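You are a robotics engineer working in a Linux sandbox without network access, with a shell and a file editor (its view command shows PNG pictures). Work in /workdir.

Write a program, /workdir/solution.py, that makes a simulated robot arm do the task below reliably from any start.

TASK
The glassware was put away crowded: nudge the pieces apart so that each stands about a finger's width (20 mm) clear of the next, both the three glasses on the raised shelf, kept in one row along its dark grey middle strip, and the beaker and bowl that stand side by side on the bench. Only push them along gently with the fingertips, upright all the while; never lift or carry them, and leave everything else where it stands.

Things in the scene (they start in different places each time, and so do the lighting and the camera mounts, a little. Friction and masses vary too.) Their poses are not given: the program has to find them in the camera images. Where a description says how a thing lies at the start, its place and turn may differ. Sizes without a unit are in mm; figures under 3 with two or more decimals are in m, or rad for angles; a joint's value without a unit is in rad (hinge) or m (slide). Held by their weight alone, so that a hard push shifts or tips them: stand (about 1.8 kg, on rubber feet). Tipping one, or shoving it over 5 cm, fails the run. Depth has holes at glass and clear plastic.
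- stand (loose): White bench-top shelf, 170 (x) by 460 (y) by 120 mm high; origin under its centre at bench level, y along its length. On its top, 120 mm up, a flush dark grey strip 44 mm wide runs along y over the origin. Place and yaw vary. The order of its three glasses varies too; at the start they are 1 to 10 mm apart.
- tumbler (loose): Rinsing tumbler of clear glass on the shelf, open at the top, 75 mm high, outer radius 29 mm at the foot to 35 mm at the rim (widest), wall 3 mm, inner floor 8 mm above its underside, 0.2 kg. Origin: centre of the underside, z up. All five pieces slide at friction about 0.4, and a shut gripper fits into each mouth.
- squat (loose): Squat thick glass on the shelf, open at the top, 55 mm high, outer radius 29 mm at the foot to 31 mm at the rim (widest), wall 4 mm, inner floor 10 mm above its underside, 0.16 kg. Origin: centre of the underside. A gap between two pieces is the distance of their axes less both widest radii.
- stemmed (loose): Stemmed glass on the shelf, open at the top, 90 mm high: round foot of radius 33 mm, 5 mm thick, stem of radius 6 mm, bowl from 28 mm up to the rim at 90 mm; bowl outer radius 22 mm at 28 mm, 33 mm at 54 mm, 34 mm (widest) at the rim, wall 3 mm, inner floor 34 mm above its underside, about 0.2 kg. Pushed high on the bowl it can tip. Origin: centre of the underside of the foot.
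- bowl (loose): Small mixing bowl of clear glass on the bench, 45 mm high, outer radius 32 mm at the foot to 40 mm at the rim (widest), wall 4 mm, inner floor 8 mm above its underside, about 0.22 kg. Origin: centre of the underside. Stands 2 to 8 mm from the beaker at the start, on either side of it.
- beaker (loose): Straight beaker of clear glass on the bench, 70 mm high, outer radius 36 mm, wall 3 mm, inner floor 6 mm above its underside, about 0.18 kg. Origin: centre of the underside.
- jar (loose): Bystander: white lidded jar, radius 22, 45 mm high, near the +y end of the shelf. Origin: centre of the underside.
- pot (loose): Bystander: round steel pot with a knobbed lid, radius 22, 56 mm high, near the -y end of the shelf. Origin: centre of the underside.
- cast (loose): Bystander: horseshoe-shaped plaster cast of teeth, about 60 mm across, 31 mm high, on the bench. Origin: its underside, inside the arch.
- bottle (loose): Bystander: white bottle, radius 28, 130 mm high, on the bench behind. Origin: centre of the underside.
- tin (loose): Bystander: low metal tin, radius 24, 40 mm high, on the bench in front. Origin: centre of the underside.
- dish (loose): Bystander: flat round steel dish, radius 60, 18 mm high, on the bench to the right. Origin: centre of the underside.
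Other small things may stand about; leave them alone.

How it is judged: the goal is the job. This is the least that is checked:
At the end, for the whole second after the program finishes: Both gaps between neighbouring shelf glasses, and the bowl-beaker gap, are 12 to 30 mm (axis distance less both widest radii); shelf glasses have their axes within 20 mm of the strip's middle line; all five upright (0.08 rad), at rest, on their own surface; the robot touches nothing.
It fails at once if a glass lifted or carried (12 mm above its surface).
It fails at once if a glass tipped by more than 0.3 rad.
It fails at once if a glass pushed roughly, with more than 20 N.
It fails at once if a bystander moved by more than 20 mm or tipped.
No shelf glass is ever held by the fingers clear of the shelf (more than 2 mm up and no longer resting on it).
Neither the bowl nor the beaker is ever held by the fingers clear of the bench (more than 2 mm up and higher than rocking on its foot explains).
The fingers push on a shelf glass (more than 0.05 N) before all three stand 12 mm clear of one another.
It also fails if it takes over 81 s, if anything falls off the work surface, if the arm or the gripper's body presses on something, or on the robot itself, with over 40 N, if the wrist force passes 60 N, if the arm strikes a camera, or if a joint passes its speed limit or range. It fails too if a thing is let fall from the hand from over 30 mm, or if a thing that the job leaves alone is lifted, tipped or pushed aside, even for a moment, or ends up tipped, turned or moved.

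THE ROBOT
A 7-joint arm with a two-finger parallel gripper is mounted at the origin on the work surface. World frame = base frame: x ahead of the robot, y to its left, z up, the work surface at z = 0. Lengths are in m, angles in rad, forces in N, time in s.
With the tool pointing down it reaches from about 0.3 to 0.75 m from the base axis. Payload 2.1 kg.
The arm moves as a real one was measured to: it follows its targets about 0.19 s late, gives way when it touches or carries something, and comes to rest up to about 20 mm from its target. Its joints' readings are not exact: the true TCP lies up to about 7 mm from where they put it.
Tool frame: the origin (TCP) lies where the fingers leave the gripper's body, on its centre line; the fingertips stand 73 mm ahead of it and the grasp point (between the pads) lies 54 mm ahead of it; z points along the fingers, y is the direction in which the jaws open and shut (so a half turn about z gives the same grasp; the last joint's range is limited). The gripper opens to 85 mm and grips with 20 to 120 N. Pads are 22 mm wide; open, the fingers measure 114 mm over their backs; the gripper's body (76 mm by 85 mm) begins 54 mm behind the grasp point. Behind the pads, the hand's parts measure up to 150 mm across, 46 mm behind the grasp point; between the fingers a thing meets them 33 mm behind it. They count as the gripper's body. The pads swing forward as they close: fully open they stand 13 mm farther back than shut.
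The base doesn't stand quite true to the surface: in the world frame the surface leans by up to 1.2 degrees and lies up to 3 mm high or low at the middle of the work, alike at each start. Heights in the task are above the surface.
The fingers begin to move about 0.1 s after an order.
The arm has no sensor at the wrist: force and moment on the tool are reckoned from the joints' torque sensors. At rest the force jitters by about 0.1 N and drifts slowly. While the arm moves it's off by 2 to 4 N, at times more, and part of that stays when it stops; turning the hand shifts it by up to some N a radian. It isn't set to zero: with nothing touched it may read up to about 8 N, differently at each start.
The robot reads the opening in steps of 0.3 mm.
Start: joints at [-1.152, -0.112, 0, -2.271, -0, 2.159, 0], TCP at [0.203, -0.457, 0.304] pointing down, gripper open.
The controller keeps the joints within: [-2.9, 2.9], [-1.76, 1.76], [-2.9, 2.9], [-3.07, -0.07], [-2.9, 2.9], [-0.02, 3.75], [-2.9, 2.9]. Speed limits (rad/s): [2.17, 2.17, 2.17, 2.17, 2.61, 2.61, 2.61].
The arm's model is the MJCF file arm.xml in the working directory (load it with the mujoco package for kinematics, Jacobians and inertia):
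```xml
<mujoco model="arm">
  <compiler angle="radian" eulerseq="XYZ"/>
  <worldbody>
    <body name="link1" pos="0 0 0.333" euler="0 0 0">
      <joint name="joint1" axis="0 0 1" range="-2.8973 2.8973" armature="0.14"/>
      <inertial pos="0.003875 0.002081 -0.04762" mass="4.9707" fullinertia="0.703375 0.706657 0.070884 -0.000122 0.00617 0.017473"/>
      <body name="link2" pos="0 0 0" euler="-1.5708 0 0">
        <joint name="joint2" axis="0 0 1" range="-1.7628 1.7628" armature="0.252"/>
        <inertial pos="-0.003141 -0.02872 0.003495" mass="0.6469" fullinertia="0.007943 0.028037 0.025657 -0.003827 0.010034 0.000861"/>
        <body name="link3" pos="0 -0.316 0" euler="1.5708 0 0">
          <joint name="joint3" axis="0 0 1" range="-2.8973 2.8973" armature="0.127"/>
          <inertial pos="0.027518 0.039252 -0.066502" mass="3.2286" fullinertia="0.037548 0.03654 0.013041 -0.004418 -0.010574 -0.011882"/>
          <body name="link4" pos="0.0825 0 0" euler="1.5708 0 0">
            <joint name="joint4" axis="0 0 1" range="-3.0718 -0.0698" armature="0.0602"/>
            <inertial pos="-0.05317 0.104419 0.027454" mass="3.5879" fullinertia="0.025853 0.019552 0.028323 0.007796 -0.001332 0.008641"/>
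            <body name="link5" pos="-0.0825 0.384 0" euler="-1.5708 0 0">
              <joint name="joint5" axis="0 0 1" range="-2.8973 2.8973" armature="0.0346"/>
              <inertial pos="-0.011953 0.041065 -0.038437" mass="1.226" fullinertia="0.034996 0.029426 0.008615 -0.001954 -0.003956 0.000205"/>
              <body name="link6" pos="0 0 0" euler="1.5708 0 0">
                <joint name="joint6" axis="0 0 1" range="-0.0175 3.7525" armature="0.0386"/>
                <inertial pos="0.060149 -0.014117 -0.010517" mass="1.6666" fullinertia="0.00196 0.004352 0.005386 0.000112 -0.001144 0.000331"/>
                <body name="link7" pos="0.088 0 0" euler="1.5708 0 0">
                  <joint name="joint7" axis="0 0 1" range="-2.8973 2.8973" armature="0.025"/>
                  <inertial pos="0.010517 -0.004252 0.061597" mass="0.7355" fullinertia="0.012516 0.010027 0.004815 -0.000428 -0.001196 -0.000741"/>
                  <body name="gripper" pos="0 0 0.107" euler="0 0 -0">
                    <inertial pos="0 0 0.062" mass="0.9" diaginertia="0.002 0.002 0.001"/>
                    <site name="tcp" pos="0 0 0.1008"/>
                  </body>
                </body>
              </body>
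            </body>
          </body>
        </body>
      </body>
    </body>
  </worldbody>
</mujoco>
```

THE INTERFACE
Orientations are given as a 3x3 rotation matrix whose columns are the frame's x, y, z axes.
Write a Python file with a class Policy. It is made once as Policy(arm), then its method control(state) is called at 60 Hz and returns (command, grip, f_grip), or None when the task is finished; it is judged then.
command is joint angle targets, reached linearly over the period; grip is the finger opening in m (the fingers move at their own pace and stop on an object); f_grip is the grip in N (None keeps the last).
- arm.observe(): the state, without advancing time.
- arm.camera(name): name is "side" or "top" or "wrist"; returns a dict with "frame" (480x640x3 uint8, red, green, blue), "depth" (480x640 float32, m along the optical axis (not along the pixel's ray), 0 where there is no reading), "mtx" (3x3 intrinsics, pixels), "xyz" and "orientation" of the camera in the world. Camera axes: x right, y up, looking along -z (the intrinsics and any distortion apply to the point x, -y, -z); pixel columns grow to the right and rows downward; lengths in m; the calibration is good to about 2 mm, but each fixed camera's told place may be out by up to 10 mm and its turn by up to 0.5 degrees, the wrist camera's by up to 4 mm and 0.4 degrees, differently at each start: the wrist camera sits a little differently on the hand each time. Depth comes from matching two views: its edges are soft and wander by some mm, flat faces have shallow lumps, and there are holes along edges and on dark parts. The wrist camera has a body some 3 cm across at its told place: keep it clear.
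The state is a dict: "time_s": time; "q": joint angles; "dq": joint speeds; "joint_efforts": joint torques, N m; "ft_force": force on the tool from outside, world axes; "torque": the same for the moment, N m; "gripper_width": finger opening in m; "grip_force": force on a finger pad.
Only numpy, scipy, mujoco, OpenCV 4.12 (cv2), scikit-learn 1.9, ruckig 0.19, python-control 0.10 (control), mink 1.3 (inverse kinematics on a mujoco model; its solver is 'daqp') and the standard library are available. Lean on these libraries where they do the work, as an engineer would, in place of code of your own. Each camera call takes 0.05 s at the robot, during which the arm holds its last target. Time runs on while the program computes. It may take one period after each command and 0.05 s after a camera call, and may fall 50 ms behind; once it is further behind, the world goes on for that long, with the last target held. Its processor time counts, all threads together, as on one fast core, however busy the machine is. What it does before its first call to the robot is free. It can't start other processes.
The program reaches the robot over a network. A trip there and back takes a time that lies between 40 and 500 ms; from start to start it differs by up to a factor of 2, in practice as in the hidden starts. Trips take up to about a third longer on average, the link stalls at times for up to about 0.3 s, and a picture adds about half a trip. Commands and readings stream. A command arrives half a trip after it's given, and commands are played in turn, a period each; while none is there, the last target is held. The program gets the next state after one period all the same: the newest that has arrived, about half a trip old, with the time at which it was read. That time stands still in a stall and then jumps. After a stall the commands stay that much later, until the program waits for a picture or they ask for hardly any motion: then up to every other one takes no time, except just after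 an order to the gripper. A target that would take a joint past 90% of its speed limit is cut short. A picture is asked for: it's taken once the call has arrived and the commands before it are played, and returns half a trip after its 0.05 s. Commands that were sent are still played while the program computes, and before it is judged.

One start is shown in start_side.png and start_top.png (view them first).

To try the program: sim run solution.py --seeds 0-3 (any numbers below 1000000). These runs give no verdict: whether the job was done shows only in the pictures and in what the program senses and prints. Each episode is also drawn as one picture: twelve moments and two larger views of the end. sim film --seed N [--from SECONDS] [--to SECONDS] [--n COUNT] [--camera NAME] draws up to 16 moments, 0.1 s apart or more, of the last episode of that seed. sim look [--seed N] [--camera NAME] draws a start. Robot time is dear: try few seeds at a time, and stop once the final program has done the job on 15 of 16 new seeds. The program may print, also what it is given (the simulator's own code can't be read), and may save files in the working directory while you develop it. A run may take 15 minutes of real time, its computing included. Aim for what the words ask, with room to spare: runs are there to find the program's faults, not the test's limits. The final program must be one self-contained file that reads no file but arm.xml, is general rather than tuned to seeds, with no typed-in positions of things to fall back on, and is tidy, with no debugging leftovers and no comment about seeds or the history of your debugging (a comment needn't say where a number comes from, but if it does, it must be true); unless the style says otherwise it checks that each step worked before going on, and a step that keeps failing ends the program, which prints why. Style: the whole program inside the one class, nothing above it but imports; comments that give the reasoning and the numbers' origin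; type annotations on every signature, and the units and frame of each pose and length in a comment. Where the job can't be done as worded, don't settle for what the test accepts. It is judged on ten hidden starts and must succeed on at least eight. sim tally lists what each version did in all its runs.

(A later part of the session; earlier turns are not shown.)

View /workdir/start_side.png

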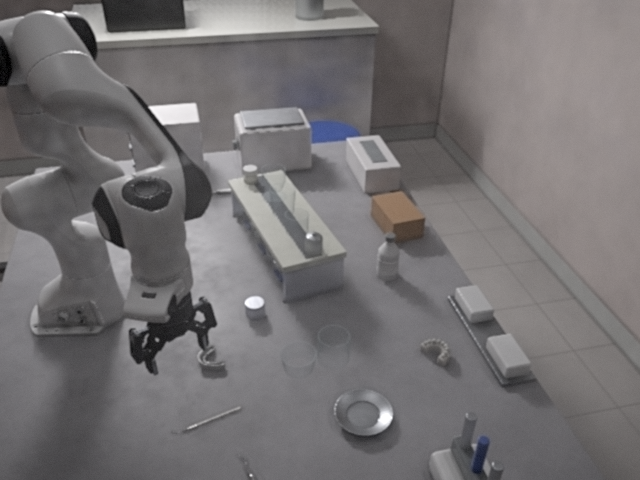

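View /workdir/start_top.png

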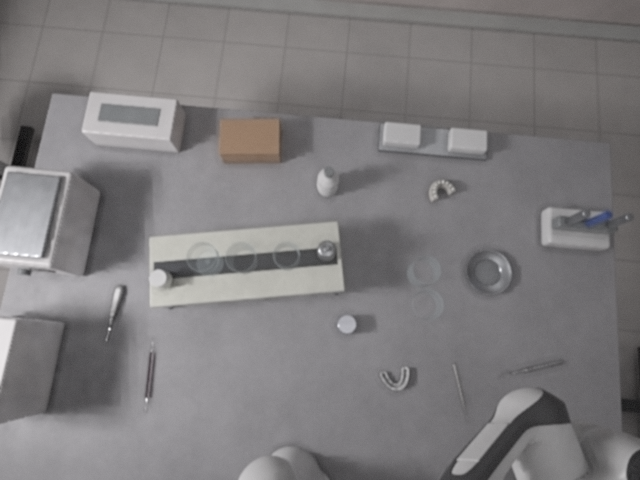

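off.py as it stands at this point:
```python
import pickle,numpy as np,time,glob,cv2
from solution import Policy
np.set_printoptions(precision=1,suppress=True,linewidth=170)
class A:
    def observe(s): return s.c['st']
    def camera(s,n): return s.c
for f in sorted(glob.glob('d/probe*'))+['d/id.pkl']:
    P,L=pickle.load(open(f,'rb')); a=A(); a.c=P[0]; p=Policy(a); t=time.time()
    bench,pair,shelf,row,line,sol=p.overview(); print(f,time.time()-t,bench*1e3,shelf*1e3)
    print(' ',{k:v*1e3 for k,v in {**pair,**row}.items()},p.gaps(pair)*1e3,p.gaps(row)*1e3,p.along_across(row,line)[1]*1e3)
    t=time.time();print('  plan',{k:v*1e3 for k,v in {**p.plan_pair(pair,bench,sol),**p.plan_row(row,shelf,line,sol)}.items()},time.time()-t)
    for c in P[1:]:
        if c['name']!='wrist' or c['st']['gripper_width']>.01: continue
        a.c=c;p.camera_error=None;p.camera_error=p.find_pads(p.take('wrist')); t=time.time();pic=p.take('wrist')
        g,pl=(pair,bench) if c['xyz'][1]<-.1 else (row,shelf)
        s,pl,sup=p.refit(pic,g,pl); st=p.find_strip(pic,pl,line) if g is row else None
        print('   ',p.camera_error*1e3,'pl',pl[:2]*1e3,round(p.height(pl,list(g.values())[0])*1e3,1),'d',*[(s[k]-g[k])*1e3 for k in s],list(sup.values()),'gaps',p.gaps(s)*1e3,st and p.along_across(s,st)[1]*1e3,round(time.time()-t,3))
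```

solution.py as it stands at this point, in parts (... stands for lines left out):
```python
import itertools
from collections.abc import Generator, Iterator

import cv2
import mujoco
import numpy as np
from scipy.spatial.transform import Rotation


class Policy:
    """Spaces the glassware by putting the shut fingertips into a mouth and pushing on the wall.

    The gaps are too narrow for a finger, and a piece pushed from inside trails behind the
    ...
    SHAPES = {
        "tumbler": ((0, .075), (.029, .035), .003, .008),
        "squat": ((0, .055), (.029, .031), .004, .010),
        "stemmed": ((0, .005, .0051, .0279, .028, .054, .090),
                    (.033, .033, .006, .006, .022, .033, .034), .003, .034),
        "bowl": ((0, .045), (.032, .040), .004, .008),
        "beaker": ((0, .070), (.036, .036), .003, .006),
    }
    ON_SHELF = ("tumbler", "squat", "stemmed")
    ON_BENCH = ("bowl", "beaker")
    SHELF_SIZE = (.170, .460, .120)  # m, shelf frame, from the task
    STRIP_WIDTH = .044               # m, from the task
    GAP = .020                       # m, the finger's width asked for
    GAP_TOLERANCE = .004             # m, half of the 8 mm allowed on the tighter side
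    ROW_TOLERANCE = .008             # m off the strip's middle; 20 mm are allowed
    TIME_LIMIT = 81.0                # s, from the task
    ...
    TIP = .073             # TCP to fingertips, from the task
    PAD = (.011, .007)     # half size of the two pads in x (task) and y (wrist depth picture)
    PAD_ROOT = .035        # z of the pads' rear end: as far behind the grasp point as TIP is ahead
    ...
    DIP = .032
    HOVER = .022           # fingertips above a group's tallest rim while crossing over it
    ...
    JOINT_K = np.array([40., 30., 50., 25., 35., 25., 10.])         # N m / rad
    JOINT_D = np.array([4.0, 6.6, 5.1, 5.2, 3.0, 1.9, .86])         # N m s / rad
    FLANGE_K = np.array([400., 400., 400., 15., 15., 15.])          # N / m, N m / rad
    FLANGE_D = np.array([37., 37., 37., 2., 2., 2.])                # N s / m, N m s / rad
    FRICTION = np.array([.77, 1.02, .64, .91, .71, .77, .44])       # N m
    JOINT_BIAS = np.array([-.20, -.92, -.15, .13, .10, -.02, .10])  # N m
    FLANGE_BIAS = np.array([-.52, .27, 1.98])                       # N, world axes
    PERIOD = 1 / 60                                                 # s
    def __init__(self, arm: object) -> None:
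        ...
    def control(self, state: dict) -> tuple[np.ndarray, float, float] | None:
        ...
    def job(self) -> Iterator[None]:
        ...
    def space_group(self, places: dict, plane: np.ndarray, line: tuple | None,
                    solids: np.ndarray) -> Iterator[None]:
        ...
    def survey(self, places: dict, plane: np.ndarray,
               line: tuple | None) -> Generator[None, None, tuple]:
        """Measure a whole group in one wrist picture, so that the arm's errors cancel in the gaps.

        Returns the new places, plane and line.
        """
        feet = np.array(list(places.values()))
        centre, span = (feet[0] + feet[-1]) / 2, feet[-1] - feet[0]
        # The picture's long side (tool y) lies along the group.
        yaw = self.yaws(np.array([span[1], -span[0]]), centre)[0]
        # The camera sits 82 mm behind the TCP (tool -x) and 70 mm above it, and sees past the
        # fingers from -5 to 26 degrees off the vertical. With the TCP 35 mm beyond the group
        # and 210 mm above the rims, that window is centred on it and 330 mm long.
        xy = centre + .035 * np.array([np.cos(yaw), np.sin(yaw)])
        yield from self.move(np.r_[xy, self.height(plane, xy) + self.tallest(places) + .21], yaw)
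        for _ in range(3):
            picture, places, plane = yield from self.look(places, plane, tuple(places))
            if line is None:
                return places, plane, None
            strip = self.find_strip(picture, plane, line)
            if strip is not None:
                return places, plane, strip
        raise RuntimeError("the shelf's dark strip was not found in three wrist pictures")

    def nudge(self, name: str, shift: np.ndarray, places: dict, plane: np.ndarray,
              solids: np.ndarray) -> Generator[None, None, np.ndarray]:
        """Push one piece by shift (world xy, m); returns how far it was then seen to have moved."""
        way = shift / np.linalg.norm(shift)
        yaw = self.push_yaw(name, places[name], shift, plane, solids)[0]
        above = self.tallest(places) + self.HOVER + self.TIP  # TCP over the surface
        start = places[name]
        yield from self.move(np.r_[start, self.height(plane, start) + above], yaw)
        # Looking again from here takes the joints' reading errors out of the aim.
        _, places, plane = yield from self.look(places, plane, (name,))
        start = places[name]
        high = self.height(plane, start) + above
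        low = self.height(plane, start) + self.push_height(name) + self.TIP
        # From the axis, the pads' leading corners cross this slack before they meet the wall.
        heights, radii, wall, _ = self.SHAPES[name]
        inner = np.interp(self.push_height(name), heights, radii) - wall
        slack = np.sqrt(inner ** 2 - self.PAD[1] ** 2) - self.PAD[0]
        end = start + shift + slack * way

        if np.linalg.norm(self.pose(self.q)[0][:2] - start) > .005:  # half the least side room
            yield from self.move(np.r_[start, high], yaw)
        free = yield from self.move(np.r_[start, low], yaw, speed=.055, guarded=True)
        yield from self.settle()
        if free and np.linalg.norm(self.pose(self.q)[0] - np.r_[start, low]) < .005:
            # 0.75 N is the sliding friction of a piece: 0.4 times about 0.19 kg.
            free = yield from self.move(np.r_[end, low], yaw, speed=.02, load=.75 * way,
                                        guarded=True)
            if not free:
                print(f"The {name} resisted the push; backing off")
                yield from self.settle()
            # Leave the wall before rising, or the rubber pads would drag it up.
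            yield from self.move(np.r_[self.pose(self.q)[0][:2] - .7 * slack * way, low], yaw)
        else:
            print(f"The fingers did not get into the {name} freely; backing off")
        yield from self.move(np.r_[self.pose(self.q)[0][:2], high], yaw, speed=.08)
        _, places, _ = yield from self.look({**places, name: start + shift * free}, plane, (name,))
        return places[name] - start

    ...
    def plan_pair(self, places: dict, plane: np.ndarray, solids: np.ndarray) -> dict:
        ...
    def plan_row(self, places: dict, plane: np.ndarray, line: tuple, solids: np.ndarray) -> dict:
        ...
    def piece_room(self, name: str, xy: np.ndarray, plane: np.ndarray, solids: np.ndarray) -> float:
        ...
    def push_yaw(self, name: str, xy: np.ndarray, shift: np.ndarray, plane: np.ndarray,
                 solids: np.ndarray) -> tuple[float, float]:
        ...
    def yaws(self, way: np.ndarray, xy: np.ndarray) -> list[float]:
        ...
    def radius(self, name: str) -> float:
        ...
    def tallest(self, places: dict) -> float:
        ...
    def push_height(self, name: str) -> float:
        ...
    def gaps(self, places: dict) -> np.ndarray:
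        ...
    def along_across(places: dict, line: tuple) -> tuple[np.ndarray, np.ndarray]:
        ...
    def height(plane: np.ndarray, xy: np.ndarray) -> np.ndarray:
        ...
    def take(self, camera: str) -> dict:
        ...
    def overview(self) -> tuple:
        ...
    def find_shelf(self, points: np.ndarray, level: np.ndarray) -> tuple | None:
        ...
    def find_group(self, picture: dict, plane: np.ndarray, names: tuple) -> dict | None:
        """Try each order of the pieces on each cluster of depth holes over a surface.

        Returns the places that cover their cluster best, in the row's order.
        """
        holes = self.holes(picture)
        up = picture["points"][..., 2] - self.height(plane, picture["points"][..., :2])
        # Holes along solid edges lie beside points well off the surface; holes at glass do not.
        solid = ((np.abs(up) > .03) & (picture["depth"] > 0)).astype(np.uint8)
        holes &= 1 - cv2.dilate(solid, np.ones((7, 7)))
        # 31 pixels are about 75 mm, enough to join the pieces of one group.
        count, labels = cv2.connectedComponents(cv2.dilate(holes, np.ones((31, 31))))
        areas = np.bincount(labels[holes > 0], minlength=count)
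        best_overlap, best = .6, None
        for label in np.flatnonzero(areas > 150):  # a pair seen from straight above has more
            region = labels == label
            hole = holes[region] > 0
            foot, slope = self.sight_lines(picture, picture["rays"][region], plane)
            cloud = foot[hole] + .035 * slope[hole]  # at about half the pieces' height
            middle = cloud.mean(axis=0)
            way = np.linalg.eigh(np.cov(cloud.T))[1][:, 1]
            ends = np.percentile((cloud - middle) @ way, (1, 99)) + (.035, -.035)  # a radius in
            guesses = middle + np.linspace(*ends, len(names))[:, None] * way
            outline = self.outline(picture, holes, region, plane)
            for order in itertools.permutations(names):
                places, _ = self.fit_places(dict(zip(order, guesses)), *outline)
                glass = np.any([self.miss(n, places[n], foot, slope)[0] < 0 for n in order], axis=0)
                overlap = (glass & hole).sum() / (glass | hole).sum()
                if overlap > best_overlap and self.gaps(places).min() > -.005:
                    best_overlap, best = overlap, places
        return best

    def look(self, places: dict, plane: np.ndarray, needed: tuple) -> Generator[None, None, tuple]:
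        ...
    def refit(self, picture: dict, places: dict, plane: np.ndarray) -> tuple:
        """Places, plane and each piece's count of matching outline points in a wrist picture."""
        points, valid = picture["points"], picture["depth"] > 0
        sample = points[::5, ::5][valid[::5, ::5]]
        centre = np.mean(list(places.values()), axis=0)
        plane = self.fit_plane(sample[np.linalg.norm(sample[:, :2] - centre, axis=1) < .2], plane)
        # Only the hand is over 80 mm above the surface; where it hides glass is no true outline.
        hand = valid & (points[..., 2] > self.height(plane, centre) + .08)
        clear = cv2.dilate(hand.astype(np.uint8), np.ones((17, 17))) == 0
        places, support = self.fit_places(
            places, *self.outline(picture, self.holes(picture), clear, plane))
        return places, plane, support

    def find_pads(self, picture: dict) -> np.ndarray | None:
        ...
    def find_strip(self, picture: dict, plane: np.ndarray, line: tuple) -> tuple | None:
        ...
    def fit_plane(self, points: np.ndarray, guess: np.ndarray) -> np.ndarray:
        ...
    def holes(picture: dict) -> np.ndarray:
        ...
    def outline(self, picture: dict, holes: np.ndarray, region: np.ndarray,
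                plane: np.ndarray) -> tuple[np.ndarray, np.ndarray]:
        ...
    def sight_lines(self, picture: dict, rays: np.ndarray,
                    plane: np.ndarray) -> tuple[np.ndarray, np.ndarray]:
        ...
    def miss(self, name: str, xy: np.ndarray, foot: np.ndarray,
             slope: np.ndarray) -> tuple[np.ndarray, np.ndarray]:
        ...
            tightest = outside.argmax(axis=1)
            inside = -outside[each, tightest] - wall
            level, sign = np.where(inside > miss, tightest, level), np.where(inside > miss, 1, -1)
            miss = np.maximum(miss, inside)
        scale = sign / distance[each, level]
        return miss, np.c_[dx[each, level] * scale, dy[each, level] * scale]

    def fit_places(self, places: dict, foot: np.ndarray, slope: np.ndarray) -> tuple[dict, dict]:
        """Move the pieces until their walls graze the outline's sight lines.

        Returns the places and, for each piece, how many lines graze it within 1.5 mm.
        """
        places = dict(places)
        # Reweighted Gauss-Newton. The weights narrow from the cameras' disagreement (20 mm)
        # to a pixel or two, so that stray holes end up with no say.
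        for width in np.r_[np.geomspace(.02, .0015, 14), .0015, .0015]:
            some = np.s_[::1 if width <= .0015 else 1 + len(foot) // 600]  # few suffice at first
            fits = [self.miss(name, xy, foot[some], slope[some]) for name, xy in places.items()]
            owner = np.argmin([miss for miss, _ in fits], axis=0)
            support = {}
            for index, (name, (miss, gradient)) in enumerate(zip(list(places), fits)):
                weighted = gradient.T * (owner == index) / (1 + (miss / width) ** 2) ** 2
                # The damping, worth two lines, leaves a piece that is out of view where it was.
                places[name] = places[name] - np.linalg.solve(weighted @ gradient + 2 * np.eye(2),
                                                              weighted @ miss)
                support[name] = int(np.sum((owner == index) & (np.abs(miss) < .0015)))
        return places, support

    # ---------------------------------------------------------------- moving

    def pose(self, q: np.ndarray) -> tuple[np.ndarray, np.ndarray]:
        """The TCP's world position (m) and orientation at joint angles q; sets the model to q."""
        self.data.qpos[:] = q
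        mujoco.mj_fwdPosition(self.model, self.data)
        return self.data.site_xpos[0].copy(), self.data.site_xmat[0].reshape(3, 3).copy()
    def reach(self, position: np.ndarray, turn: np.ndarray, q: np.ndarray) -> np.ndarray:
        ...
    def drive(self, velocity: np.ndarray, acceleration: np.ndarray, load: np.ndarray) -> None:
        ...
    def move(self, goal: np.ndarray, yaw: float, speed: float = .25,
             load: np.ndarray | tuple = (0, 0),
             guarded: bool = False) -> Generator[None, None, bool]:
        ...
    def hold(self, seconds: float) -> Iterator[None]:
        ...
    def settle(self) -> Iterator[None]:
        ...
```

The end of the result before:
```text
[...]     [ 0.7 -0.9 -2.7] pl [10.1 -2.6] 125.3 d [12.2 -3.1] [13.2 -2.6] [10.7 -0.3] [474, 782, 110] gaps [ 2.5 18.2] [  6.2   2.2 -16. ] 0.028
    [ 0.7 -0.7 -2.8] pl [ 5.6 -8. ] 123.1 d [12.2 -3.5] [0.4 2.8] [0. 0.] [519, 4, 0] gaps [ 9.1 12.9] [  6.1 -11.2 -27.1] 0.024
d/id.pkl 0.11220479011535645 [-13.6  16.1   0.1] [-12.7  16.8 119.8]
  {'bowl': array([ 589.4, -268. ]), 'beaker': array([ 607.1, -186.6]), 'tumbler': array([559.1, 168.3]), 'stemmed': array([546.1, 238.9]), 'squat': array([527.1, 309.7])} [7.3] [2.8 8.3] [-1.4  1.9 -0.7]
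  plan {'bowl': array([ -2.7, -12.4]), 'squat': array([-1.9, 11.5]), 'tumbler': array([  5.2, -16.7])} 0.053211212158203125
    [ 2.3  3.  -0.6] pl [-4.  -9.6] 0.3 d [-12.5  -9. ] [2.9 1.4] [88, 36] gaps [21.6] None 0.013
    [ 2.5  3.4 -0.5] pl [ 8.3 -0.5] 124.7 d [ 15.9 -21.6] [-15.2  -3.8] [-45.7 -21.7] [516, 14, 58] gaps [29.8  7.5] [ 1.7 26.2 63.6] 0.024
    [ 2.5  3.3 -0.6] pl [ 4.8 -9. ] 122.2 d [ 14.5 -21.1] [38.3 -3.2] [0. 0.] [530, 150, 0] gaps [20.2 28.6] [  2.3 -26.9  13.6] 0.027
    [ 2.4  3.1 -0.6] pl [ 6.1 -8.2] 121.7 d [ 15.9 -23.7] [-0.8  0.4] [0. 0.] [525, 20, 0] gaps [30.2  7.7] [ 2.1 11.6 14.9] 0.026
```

```bash
cd /workdir; python - <<'E'
s=open('solution.py').read()
a=s.index("        places = dict(places)\n        # Reweighted"); b=s.index("    # ---------------------------------------------------------------- moving")
s=s[:a]+'''        feet = np.array(list(places.values()))
        # Reweighted Gauss-Newton. The weights narrow from the cameras' disagreement (20 mm) to
        # a pixel or two, so that stray holes end up with no say. That disagreement is common
        # to the group, which therefore moves as one before each piece is let go.
        for together, widths in ((True, np.geomspace(.02, .005, 8)),
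                                 (False, np.geomspace(.01, .0015, 12))):
            for width in widths:
                some = np.s_[::1 if width < .002 else 1 + len(foot) // 600]  # few do at first
                fits = [self.miss(n, xy, foot[some], slope[some]) for n, xy in zip(places, feet)]
                miss, gradient = map(np.array, zip(*fits))
                owned = miss == miss.min(axis=0)
                weighted = gradient.transpose(0, 2, 1) * (owned / (1 + (miss / width) ** 2) ** 2)[:, None]
                normal, pull = weighted @ gradient, weighted @ miss[..., None]
                if together:
                    normal, pull = normal.sum(axis=0), pull.sum(axis=0)
                # The damping, worth two lines, keeps a piece that is out of view from drifting.
                feet = feet - np.linalg.solve(normal + 2 * np.eye(2), pull)[..., 0]
        support = (owned & (np.abs(miss) < .0015)).sum(axis=1)
        return dict(zip(places, feet)), dict(zip(places, support))

'''+s[b:]
open('solution.py','w').write(s)
E
OMP_NUM_THREADS=1 python off.py | grep -A1 -E "^d/"
cat > tail.txt <<'E'


import pickle
np.set_printoptions(precision=1,suppress=True,linewidth=200,legacy='1.25')
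Base=Policy
class Policy(Base):
    def __init__(s,arm):
        super().__init__(arm); s.P=[]; s.L=[]
    def take(s,c):
        p=super().take(c); s.P.append({**{k:p[k] for k in('frame','depth','mtx','xyz','orientation')},'name':c,'st':s.state}); return p
    def overview(s):
        r=super().overview(); print('TOP',list(r[1]),s.gaps(r[1])*1e3,list(r[3]),s.gaps(r[3])*1e3,s.along_across(r[3],r[4])[1]*1e3,'lag',round(s.lag,2)); return r
    def find_pads(s,p):
        r=super().find_pads(p); print('cam',None if r is None else r*1e3); return r
    def refit(s,p,pl,plane):
        r=super().refit(p,pl,plane); s.P[-1]['fit']=r
        print('   look %.1f'%s.state['time_s'],*[(r[0][k]-pl[k])*1e3 for k in pl],list(r[2].values()),'gaps',s.gaps(r[0])*1e3,'tilt',r[1][:2]*1e3,'err',(s.pose(s.state['q'])[0]-s.goal)*1e3); return r
    def nudge(s,n,sh,pl,plane,sol):
        room=s.push_yaw(n,pl[n],sh,plane,sol); pr=s.piece_room(n,pl[n]+sh,plane,sol)
        r=yield from super().nudge(n,sh,pl,plane,sol); w=sh/np.linalg.norm(sh)
        print(' NUDGE %s %.1f err along %.1f across %.1f yaw %.2f room %.0f %.0f'%(n,np.linalg.norm(sh)*1e3,(r-sh)@w*1e3,(r-sh)@(w[1],-w[0])*1e3,room[0],room[1]*1e3,pr*1e3)); return r
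    def move(s,g,yaw,*a,**k):
        s.goal=g; i=len(s.L); r=yield from super().move(g,yaw,*a,**k)
        if k.get('guarded'):
            F=np.array([l[0]['ft_force'] for l in s.L[i:]]); print('   guarded %.1f-%.1f maxF %.1f'%(s.L[i][0]['time_s'],s.state['time_s'],np.linalg.norm(F-F[0],axis=1).max()))
        return r
    def settle(s):
        yield from super().settle(); print('   settle',(s.pose(s.q)[0]-s.goal)*1e3)
    def control(s,st):
        r=super().control(st); s.L.append((st,s.command.copy(),s.q.copy()))
        if r is None:
            f='d/run_%d.pkl'%int(abs(s.P[0]['xyz'][0])*1e6); print(f); pickle.dump((s.P,s.L),open(f,'wb'))
        return r
E
cat > go.sh <<'E'
cat solution.py tail.txt > dev.py; sim run dev.py --seeds $1 > log_$1.txt; cat log_$1.txt
E
sh go.sh 5-6
```

```text
d/probe_339109.pkl 0.13508915901184082 [-14.4   9.   -0.8] [-18.1   7.8 121.8]
  {'beaker': array([ 463.1, -337.4]), 'bowl': array([ 484.3, -260. ]), 'tumbler': array([565.5, 196.7]), 'stemmed': array([587. , 266.3]), 'squat': array([614.4, 366.7])} [4.2] [ 3.8 39. ] [-1.9  4.   8.9]
seed 5: ran (2.88 s, 0.46 s of it while the program computed)
  peaks (forces smoothed over 0.04 s; joint_speed as a share of its limit): {'wrist_N': 0.07, 'joint_speed': 0.0}
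  printed:
    Stopped: the shelf and the five pieces were not all found in four top pictures
    d/run_349133.pkl
seed 6: ran (39.94 s, 0.3 s of it while the program computed)
  peaks (forces smoothed over 0.04 s; joint_speed as a share of its limit): {'wrist_N': 2.22, 'joint_speed': 0.78}
  printed:
    TOP ['beaker', 'bowl'] [3.5] ['stemmed', 'tumbler', 'squat'] [ 2.1 15.6] [  4.3   0.5 -13.8] lag 0.16
    cam [ 0.6 -0.6 -2.8]
       look 2.4 [ 4.9 -6.1] [ 4.9 -5.2] [699, 471] gaps [2.9] tilt [ -6.1 -12.8] err [0.1 0.3 0.5]
       look 4.3 [-2.6  3.3] [-4.5  4.1] [572, 384] gaps [4.1] tilt [-9.7 -7.3] err [-0.6  0.4  0.2]
       guarded 4.8-6.0 maxF 4.5
       settle [-0.5  0.1  0.4]
       guarded 6.3-8.1 maxF 3.0
       look 9.9 [-0.4  0.7] [-0.6 -2.7] [408, 791] gaps [23.2] tilt [-10.2  -7.4] err [ 0.   0.1 -0.1]
     NUDGE bowl 17.1 err along 2.0 across -1.9 yaw -2.55 room 40 135
       look 11.8 [-0.3 -0.3] [-3.8  0.7] [751, 574] gaps [24.3] tilt [ -6.5 -12.8] err [-0.3 -0.2  0.4]
       look 13.7 [-1.  4.] [-0.6  3.3] [484, 783] gaps [24.4] tilt [-10.2  -7.3] err [-0.6  0.3  0.2]
       guarded 13.5-14.9 maxF 4.3
       settle [-0.5  0.   0.4]
       guarded 15.2-16.4 maxF 3.1
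       look 18.2 [ 0.8 -0.1] [-1.2 -2.8] [565, 415] gaps [23.2] tilt [-9.8 -7.1] err [-0.2 -0.3 -0.2]
     NUDGE bowl 4.3 err along -2.5 across 1.7 yaw -2.56 room 40 134
       look 20.1 [-0.  0.] [-0.5  1.9] [743, 568] gaps [21.9] tilt [ -6.4 -12.7] err [-0.2 -0.2  0.5]
    Done, bench pair: gaps [21.9] mm
       look 23.3 [12.7 -2.6] [14.1 -2.6] [15.6 -2.5] [539, 561, 582] gaps [ 2.2 15.5] tilt [10.3 -0.2] err [ 0.  -0.1  0.4]
       look 24.6 [-3.   2.5] [-2.6  2.6] [-3.   2.8] [144, 696, 776] gaps [ 2.2 15.8] tilt [9.7 5.9] err [ 0.4 -0.4  0. ]
       guarded 24.4-26.1 maxF 5.1
       settle [ 0.  -0.3  0.6]
       guarded 26.4-28.4 maxF 3.1
       look 30.4 [2.7 1.2] [-1.   0.2] [3.2 0.2] [0, 574, 760] gaps [ 1.2 37.6] tilt [9.7 5.8] err [ 0.6  0.1 -0.1]
     NUDGE squat 25.9 err along 1.9 across 2.6 yaw 1.00 room 27 45
       look 31.5 [-2.5  2.3] [-2.8  2.6] [-2.6  3.6] [665, 643, 54] gaps [ 2.5 38.5] tilt [6.9 6.5] err [ 0.4 -0.8 -0.3]
       guarded 31.3-32.8 maxF 2.8
       settle [-0.3 -0.4  0.2]
       guarded 33.0-34.8 maxF 4.4
       look 36.5 [-0.1 -0.2] [ 2.3 -0.1] [0.1 0.1] [536, 766, 93] gaps [19.8 21.5] tilt [7.  6.9] err [ 0.2 -0.3 -0.1]
     NUDGE tumbler 17.2 err along -0.2 across 2.2 yaw 1.62 room 40 126
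       look 38.5 [-0.1  0. ] [ 0.1 -0.2] [ 0.6 -0.2] [572, 514, 578] gaps [19.1 20.4] tilt [ 9.9 -0.9] err [-0.1  0.1  0.3]
    Done, shelf row: gaps [19.1 20.4] mm, at most 5.7 mm off the strip's middle
    d/run_374589.pkl
seed 6 drawn, picture: /workdir/pics/film_6_6.png
2 run
Traceback (most recent call last):
  File "/workdir/off.py", line 9, in <module>
    bench,pair,shelf,row,line,sol=p.overview(); print(f,time.time()-t,bench*1e3,shelf*1e3)
                                  ~~~~~~~~~~^^
  File "/workdir/solution.py", line 357, in overview
    raise RuntimeError("the shelf and the five pieces were not all found in four top pictures")
RuntimeError: the shelf and the five pieces were not all found in four top pictures
```

```bash
cd /workdir; python - <<'E'
s=open('solution.py').read()
def rep(a,b):
    global s
    assert s.count(a)==1,a
    s=s.replace(a,b)
a=s.index("    def fit_places("); b=s.index("    # ---------------------------------------------------------------- moving")
s=s[:a]+'''    def fit_places(self, places: dict, foot: np.ndarray, slope: np.ndarray, doubt: float,
                   together: bool = False) -> tuple[dict, dict]:
        """Move the pieces, singly or together, until their walls graze an outline's sight lines.

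        doubt is how far (m) the given places may be out. Returns the new places and, for each
        piece, how many lines graze it within 1.5 mm.
        """
        feet = np.array(list(places.values()))
        # Reweighted Gauss-Newton; the weights narrow so that stray holes end up with no say.
        for width in np.geomspace(doubt, .0015, 14):
            some = np.s_[::1 if width < .002 else 1 + len(foot) // 600]  # few lines do at first
            fits = [self.miss(n, xy, foot[some], slope[some]) for n, xy in zip(places, feet)]
            miss, gradient = map(np.array, zip(*fits))
            owned = miss == miss.min(axis=0)
            weights = owned / (1 + (miss / width) ** 2) ** 2
            weighted = gradient.transpose(0, 2, 1) * weights[:, None]
            normal, pull = weighted @ gradient, weighted @ miss[..., None]
            if together:
                normal, pull = normal.sum(axis=0), pull.sum(axis=0)
            # The damping, worth two lines, keeps a piece that is out of view from drifting.
            feet = feet - np.linalg.solve(normal + 2 * np.eye(2), pull)[..., 0]
        support = (owned & (np.abs(miss) < .0015)).sum(axis=1)
        return dict(zip(places, feet)), dict(zip(places, support))

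'''+s[b:]
rep('''            outline = self.outline(picture, holes, region, plane)
''','''            guesses = kmeans2(cloud, guesses, minit="matrix")[0]  # the gaps may be uneven
            outline = self.outline(picture, holes, region, plane)
''')
rep("guesses)), *outline)","guesses)), *outline, doubt=.02)")
rep("from scipy.spatial","from scipy.cluster.vq import kmeans2\nfrom scipy.spatial")
rep('''        # Only the hand is over 80 mm above the surface; where it hides glass is no true outline.
        hand = valid & (points[..., 2] > self.height(plane, centre) + .08)
        clear = cv2.dilate(hand.astype(np.uint8), np.ones((17, 17))) == 0
        places, support = self.fit_places(
            places, *self.outline(picture, self.holes(picture), clear, plane))
''','''        # Where the hand or another solid thing hides glass, the hole's edge is no true outline.
        solid = valid & (points[..., 2] > self.height(plane, points[..., :2]) + .012)
        clear = cv2.dilate(solid.astype(np.uint8), np.ones((17, 17))) == 0
        outline = self.outline(picture, self.holes(picture), clear, plane)
        # Two views disagree by up to 30 mm, but alike for the whole group.
        places, _ = self.fit_places(places, *outline, doubt=.03, together=True)
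        places, support = self.fit_places(places, *outline, doubt=.01)
''')
a=s.index("        # Looking again from here"); b=s.index("            # 0.75 N is")
s=s[:a]+'''        # Looking again from here takes the joints' reading errors out of the aim.
        _, places, plane = yield from self.look(places, plane, (name,))
        start = places[name]
        high = self.height(plane, start) + above
        low = self.height(plane, start) + self.push_height(name) + self.TIP
        if np.linalg.norm(self.pose(self.q)[0][:2] - start) > .005:  # half the least side room
            yield from self.move(np.r_[start, high], yaw)
        free = yield from self.move(np.r_[start, low], yaw, speed=.055, guarded=True)
        if free:
            # A look from inside confirms that the fingers are in, and shows where the wall is.
            _, inside, _ = yield from self.look(places, plane, (name,))
            free = np.linalg.norm(self.pose(self.q)[0] - np.r_[inside[name], low]) < .007
        if free:
            # From the axis, the pads' leading corners cross this slack before they meet the wall.
            heights, radii, wall, _ = self.SHAPES[name]
            inner = np.interp(self.push_height(name), heights, radii) - wall
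            slack = np.sqrt(inner ** 2 - self.PAD[1] ** 2) - self.PAD[0]
            end = inside[name] + shift + slack * way
'''+s[b:]
open('solution.py','w').write(s)
E
OMP_NUM_THREADS=1 python off.py | grep -A1 -E "^d/"; sh go.sh 2-5
```

```text
d/probe_339109.pkl 0.10179424285888672 [-14.4   9.   -0.8] [-18.1   7.8 121.8]
  {'beaker': array([ 463.1, -337.4]), 'bowl': array([ 484.3, -260.1]), 'tumbler': array([565.5, 196.8]), 'stemmed': array([587. , 266.3]), 'squat': array([614.4, 366.7])} [4.2] [ 3.8 39. ] [-1.9  4.   8.9]
--
d/probe_349133.pkl 0.09474754333496094 [-12.2   9.2   2.2] [-14.6  10.3 123.2]
  {'bowl': array([ 476.7, -406.8]), 'beaker': array([ 509.3, -330.9]), 'squat': array([439.4, 108.8]), 'tumbler': array([472.1, 210.1]), 'stemmed': array([461.5, 284. ])} [6.6] [40.4  5.6] [-2.8 17.4 -1.9]
--
d/probe_374589.pkl 0.09781360626220703 [-10.4   2.1   7. ] [ -7.6   2.7 126. ]
  {'beaker': array([ 540.7, -233.6]), 'bowl': array([ 475. , -278.2]), 'stemmed': array([491.2, 184.2]), 'tumbler': array([491.6, 255.4]), 'squat': array([482.1, 336.3])} [3.4] [ 2.2 15.5] [  4.3   0.5 -13.8]
--
d/id.pkl 0.0879671573638916 [-13.6  16.1   0.1] [-12.7  16.8 119.8]
  {'bowl': array([ 589.4, -268. ]), 'beaker': array([ 607.1, -186.6]), 'tumbler': array([559.1, 168.3]), 'stemmed': array([546.1, 238.9]), 'squat': array([527.1, 309.7])} [7.3] [2.8 8.3] [-1.3  1.9 -0.7]
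seed 2: ran (15.47 s, 0.19 s of it while the program computed)
  peaks (forces smoothed over 0.04 s; joint_speed as a share of its limit): {'wrist_N': 2.29, 'joint_speed': 0.76}
  printed:
    TOP ['beaker', 'bowl'] [2.8] ['stemmed', 'tumbler', 'squat'] [15.  37.5] [  1.5 -10.4  -4.2] lag 0.17
    cam [ 3.2  0.1 -0.3]
       look 2.5 [ -3.6 -11.3] [ -2.  -10.1] [554, 356] gaps [1.] tilt [-2.1 -9.5] err [-0.1  0.2  0.5]
       look 4.4 [-1.7  4.4] [-4.6  3.7] [726, 407] gaps [4.] tilt [-4.  -3.1] err [-0.5 -0.1  0.6]
       guarded 4.2-5.4 maxF 4.0
       look 5.9 [-0.3  0.8] [-0.4  0.9] [765, 513] gaps [4.1] tilt [-3.3 -2. ] err [-0.4  0.1  0.6]
       guarded 5.6-7.9 maxF 3.2
       look 9.5 [0.6 1. ] [2.8 2.9] [859, 324] gaps [20.5] tilt [-3.5 -3.2] err [ 0.5 -0.4 -0.4]
     NUDGE beaker 19.0 err along 0.8 across -0.9 yaw 0.18 room 40 43
       look 11.3 [-1.2 -0.3] [-2.  -0.3] [723, 477] gaps [21.6] tilt [-2.2 -9.7] err [ 0.4  0.  -0.3]
    Done, bench pair: gaps [21.6] mm
       look 14.0 [-2.2 -5.1] [-1.  -5.7] [ 0.9 -7.2] [542, 506, 582] gaps [14.5 36.5] tilt [6.1 1.5] err [0.3 0.1 0.1]
    Stopped: the spaced row does not fit between the things on the shelf
    d/run_352264.pkl
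seed 3: ran (34.74 s, 0.31 s of it while the program computed)
  peaks (forces smoothed over 0.04 s; joint_speed as a share of its limit): {'wrist_N': 2.24, 'joint_speed': 0.76}
  printed:
    TOP ['bowl', 'beaker'] [2.3] ['stemmed', 'squat', 'tumbler'] [16.1 41.9] [  4.8   1.8 -12.2] lag 0.23
    cam [ 0.2  0.5 -1.7]
       look 2.9 [0.7 1.2] [2.1 1.5] [331, 488] gaps [1.6] tilt [-0.9 -8.8] err [-0.3  0.5  0.3]
       look 4.9 [ 0.9 -0.3] [-0.1  0.6] [694, 588] gaps [2.9] tilt [ -5.3 -11.9] err [-0.2  0.3  0.7]
       guarded 4.5-6.1 maxF 3.6
       look 6.7 [3.6 2.3] [-0.3  2. ] [312, 837] gaps [5.] tilt [ -4.7 -11. ] err [-0.2  0.1  0.8]
       guarded 6.3-8.6 maxF 3.9
       look 10.5 [5.9 1. ] [ 0.1 -0. ] [394, 459] gaps [24.1] tilt [ -5.5 -12.5] err [ 0.7 -0.3 -0.5]
     NUDGE bowl 18.4 err along 2.7 across -5.3 yaw -0.94 room 40 85
       look 12.4 [-3.7 -4. ] [-1.2 -2.4] [568, 723] gaps [22.6] tilt [-10.9  -9.3] err [-0.1  0.3 -0.5]
    Done, bench pair: gaps [22.6] mm
       look 15.7 [7.3 1. ] [8.4 0.7] [10.4  0.3] [586, 548, 647] gaps [15.7 41.2] tilt [10.6 -0.5] err [-0.1  0.1  0.4]
       look 17.8 [-2.3  0.2] [-2.5  1.2] [-2.3  0.6] [692, 549, 0] gaps [16.7 40.7] tilt [ 2.9 -1.3] err [-0.3 -0.  -0.1]
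       guarded 17.5-18.8 maxF 4.1
       look 19.3 [-0.9  1. ] [-0.9  1.4] [-0.9  1.2] [715, 670, 0] gaps [17.1 40.4] tilt [1.6 1. ] err [-0.2 -0.3  0. ]
       guarded 19.0-28.6 maxF 3.6
       look 30.2 [-13.5  40.9] [-14.3  61.8] [-13.4  50.4] [189, 145, 458] gaps [-2.  29.2] tilt [4.8 2.9] err [ 0.1 -0.2 -0.2]
     NUDGE stemmed 165.6 err along 41.6 across -10.9 yaw -1.51 room 40 59
       look 32.3 [-6.7 31.8] [ 5.9 19.2] [ 1. 18.] [207, 36, 31] gaps [76.8 40.9] tilt [11.9  1.3] err [ 0.3 -0.5  0.4]
       look 32.8 [21.5 -7.6] [30.   5.6] [ 13.8 -23.2] [159, 71, 258] gaps [50.7 17.8] tilt [12.1  1.3] err [ 0.3 -0.5  0.4]
       look 33.3 [-7.2  9.6] [2.7 4.8] [ 14. -23.] [120, 22, 316] gaps [68.5 12.3] tilt [12.1  1.1] err [ 0.3 -0.5  0.4]
    Stopped: three wrist pictures did not show the fingers and stemmed, squat, tumbler
    d/run_364827.pkl
seed 4: ran (50.09 s, 0.57 s of it while the program computed)
  peaks (forces smoothed over 0.04 s; joint_speed as a share of its limit): {'wrist_N': 2.52, 'joint_speed': 0.77}
  printed:
    TOP ['beaker', 'bowl'] [4.2] ['tumbler', 'stemmed', 'squat'] [ 3.8 39. ] [-1.9  4.   8.9] lag 0.19
    cam [-0.2  0.6  2.7]
       look 2.4 [11.2 -9.2] [11.3 -9.3] [745, 561] gaps [4.1] tilt [ -4.1 -10.7] err [0.1 0.3 0.6]
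       look 4.3 [-0.4  3. ] [-2.4  5.8] [614, 396] gaps [6.4] tilt [-3.8 -3.2] err [-0.9  0.2  0.1]
       guarded 4.8-6.0 maxF 3.2
       look 6.5 [1.  1.4] [ 2.5 -1. ] [539, 593] gaps [4.5] tilt [-2.9 -2. ] err [-0.6  0.2  0.3]
       guarded 6.2-8.3 maxF 2.5
       look 10.1 [-0.8  2.4] [ 2.9 -2.5] [406, 669] gaps [18.5] tilt [-3.1 -2.7] err [-0.1  0.1 -0.3]
     NUDGE bowl 15.9 err along -1.6 across 3.5 yaw 1.30 room 40 79
       look 12.0 [ 0.1 -0.4] [0.  4.9] [723, 323] gaps [23.4] tilt [ -4.4 -11.2] err [-0.   0.3  0.4]
    Done, bench pair: gaps [23.4] mm
       look 15.4 [12.9 -5.7] [13.2 -5.9] [13.6 -7.2] [625, 519, 582] gaps [ 3.7 37.9] tilt [10.8 -2.4] err [-0.2 -0.   0.5]
       look 16.9 [-2.9  3.2] [-3.   2.8] [-2.6  3.5] [0, 514, 657] gaps [ 3.2 38.7] tilt [11.6  5.8] err [-0.3 -0.6  0.6]
       guarded 16.7-18.5 maxF 3.6
       look 19.0 [-1.8  0.8] [-1.4  0.6] [-1.9  1. ] [0, 566, 768] gaps [ 3.2 38.9] tilt [10.4  3.6] err [-0.2 -0.4  0.8]
       guarded 18.7-20.7 maxF 5.0
       look 22.7 [ 0.1 -0.1] [ 0.4 -0.1] [-0.2 -0.2] [0, 736, 643] gaps [ 3.4 21.1] tilt [11.4  5.8] err [ 0.7  0.4 -0.4]
     NUDGE squat 19.7 err along 0.3 across 0.0 yaw 0.85 room 40 61
       look 24.0 [-1.9  1.3] [-2.7  1.2] [-2.   1.4] [722, 80, 0] gaps [ 3.3 20.7] tilt [5.3 2.2] err [ 0.5 -0.7 -0.5]
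       guarded 23.7-25.2 maxF 4.7
       look 25.7 [-15.6 -19.1] [-15.3 -19.8] [-15.7 -19.4] [413, 0, 0] gaps [ 2.7 21. ] tilt [5.5 2.1] err [-0.4 -0.3  0.3]
    The fingers did not get into the tumbler freely; backing off
       look 27.0 [-0.2  0.1] [0.  0.1] [-0.2  0.1] [709, 72, 0] gaps [ 3.4 20.6] tilt [5.5 1.8] err [ 0.1  0.1 -0.3]
     NUDGE tumbler 16.2 err along -16.2 across 0.2 yaw 1.44 room 40 51
       look 28.8 [-1.1  0.3] [-1.   0.2] [-1.4  0.6] [597, 495, 576] gaps [ 3.6 20.7] tilt [3.4 2.2] err [-0.7 -0.5 -0.3]
       look 30.6 [-0.7  1. ] [-1.7  1. ] [-0.8  1. ] [705, 77, 0] gaps [ 3.4 20.8] tilt [5.5 2.2] err [-0.6  0.   0.2]
       guarded 30.3-31.9 maxF 4.0
       look 32.3 [-19.2 -26.4] [ -1.1 -27.6] [-16.9 -24.3] [208, 0, 0] gaps [ 9.4 22.8] tilt [5.5 2.5] err [-0.4 -0.3  0.3]
    The fingers did not get into the tumbler freely; backing off
       look 33.7 [-0.1  0. ] [-0. -0.] [-0.1  0. ] [709, 79, 0] gaps [ 3.3 20.9] tilt [5.6 1.9] err [ 0.1  0.1 -0.3]
     NUDGE tumbler 17.1 err along -17.1 across 0.1 yaw 1.46 room 40 51
       look 35.4 [0.  0.1] [0.  0.1] [0.1 0.1] [602, 488, 562] gaps [ 3.5 20.7] tilt [3.  2.2] err [-0.8 -0.4 -0.3]
       look 37.2 [-0.6  0.8] [-1.6  0.9] [-0.7  0.9] [708, 79, 0] gaps [ 3.4 20.8] tilt [5.3 1.5] err [-0.6  0.   0.2]
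       guarded 37.0-38.5 maxF 2.8
       look 39.0 [ 12.3 -47.1] [ 10.3 -53.1] [ 12.7 -44.8] [494, 57, 0] gaps [-3.  29.4] tilt [5.5 2.5] err [-0.4 -0.3  0.3]
    The fingers did not get into the tumbler freely; backing off
       look 40.3 [-0.2  0.1] [-0.   0.1] [-0.2  0.1] [704, 76, 0] gaps [ 3.5 20.7] tilt [5.5 1.9] err [ 0.1  0.1 -0.3]
     NUDGE tumbler 17.1 err along -17.1 across 0.2 yaw 1.46 room 40 51
       look 42.0 [ 0.1 -1.5] [ 0.  -0.2] [-0.1 -0.1] [373, 510, 560] gaps [ 4.8 20.7] tilt [3.4 2.5] err [-0.8 -0.4 -0.2]
       look 43.8 [-0.5  2.2] [-1.7  1.1] [-0.6  2.3] [702, 72, 0] gaps [ 3.4 22.1] tilt [5.8 1.7] err [-0.6  0.   0.2]
       guarded 43.6-45.1 maxF 4.4
       look 45.6 [ 11.2 -51.9] [ 18.9 -51.6] [ 11.1 -51.4] [671, 32, 0] gaps [ 6.2 21.2] tilt [5.4 2.3] err [-0.5 -0.3  0.3]
    The fingers did not get into the tumbler freely; backing off
       look 46.9 [0.  0.1] [-0.1 -0.1] [0.  0.1] [716, 73, 0] gaps [ 3.1 22.3] tilt [6.  1.8] err [ 0.1  0.1 -0.3]
     NUDGE tumbler 15.2 err along -15.3 across -0.0 yaw 1.46 room 40 51
       look 48.6 [0.2 1.3] [0.1 0.2] [0.1 0.2] [608, 486, 564] gaps [ 3.6 20.7] tilt [3.6 2.3] err [-0.8 -0.4 -0.2]
    Stopped: four rounds of pushes did not space the shelf row: gaps [ 3.6 20.7] mm, at most 4.5 mm off the strip's middle
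    d/run_339109.pkl
seed 5: ran (24.55 s, 0.28 s of it while the program computed)
  peaks (forces smoothed over 0.04 s; joint_speed as a share of its limit): {'wrist_N': 2.35, 'joint_speed': 0.77}
  printed:
    TOP ['bowl', 'beaker'] [6.6] ['squat', 'tumbler', 'stemmed'] [40.4  5.6] [-2.8 17.4 -1.9] lag 0.21
    cam [-2.1 -0.4  1.7]
       look 2.4 [ 5.8 -5.9] [ 6.3 -7.4] [285, 537] gaps [5.4] tilt [ -5.9 -10.6] err [0.2 0.4 0.6]
       look 4.4 [-0.9 -1.2] [-0.7  0.3] [737, 598] gaps [6.8] tilt [ -7.4 -15.7] err [-0.3  0.5  0.6]
       guarded 4.1-5.6 maxF 3.3
       look 6.1 [0.3 1.6] [0.5 2.4] [760, 779] gaps [7.6] tilt [-7.8 -9.7] err [-0.2  0.4  0.7]
       guarded 5.8-7.8 maxF 4.0
       look 9.6 [ 3.3 -2.5] [ 0.7 -2.1] [407, 400] gaps [20.7] tilt [ -7.9 -14.6] err [ 0.5 -0.2 -0.4]
     NUDGE bowl 14.6 err along 0.9 across -4.0 yaw -1.99 room 40 189
       look 11.6 [-2.5  1.8] [-0.1  0.1] [294, 491] gaps [20.4] tilt [ -4.7 -12.1] err [ 0.4 -0.3 -0.4]
    Done, bench pair: gaps [20.4] mm
       look 14.9 [ 7.3 -4.7] [ 8.4 -5.7] [ 9.2 -5.2] [588, 659, 582] gaps [39.8  6. ] tilt [7.9 0.8] err [0.  0.1 0.2]
       look 16.2 [-2.6  1.7] [-2.4  2.1] [-2.3  2.4] [604, 696, 472] gaps [40.3  6.3] tilt [5.  2.8] err [ 0.6 -0.3 -0.6]
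       guarded 15.9-17.5 maxF 5.2
       look 18.0 [-1.1  0.8] [-1.3  1. ] [-1.4  1.3] [615, 722, 292] gaps [40.4  6.6] tilt [3.8 2.5] err [ 0.1 -0.2  0.4]
       guarded 17.7-20.1 maxF 4.7
       look 21.9 [ 0.4 -0.2] [-0.7  0.9] [0.1 0. ] [873, 664, 347] gaps [22.7 19.5] tilt [4.9 2.4] err [-0.1 -0.1  0.6]
     NUDGE tumbler 24.5 err along 0.1 across 1.2 yaw 0.61 room 40 125
       look 23.1 [ 0.  -0.1] [-0.1  0.3] [ 0.1 -0.1] [570, 520, 574] gaps [22.6 18.7] tilt [6.7 0.9] err [0.9 0.8 0.3]
    Done, shelf row: gaps [22.6 18.7] mm, at most 2.7 mm off the strip's middle
    d/run_349133.pkl
seed 2 drawn, picture: /workdir/pics/film_10_2.png
seed 3 drawn, picture: /workdir/pics/film_10_3.png
seed 4 drawn, picture: /workdir/pics/film_10_4.png
seed 5 drawn, picture: /workdir/pics/film_10_5.png
4 run
```

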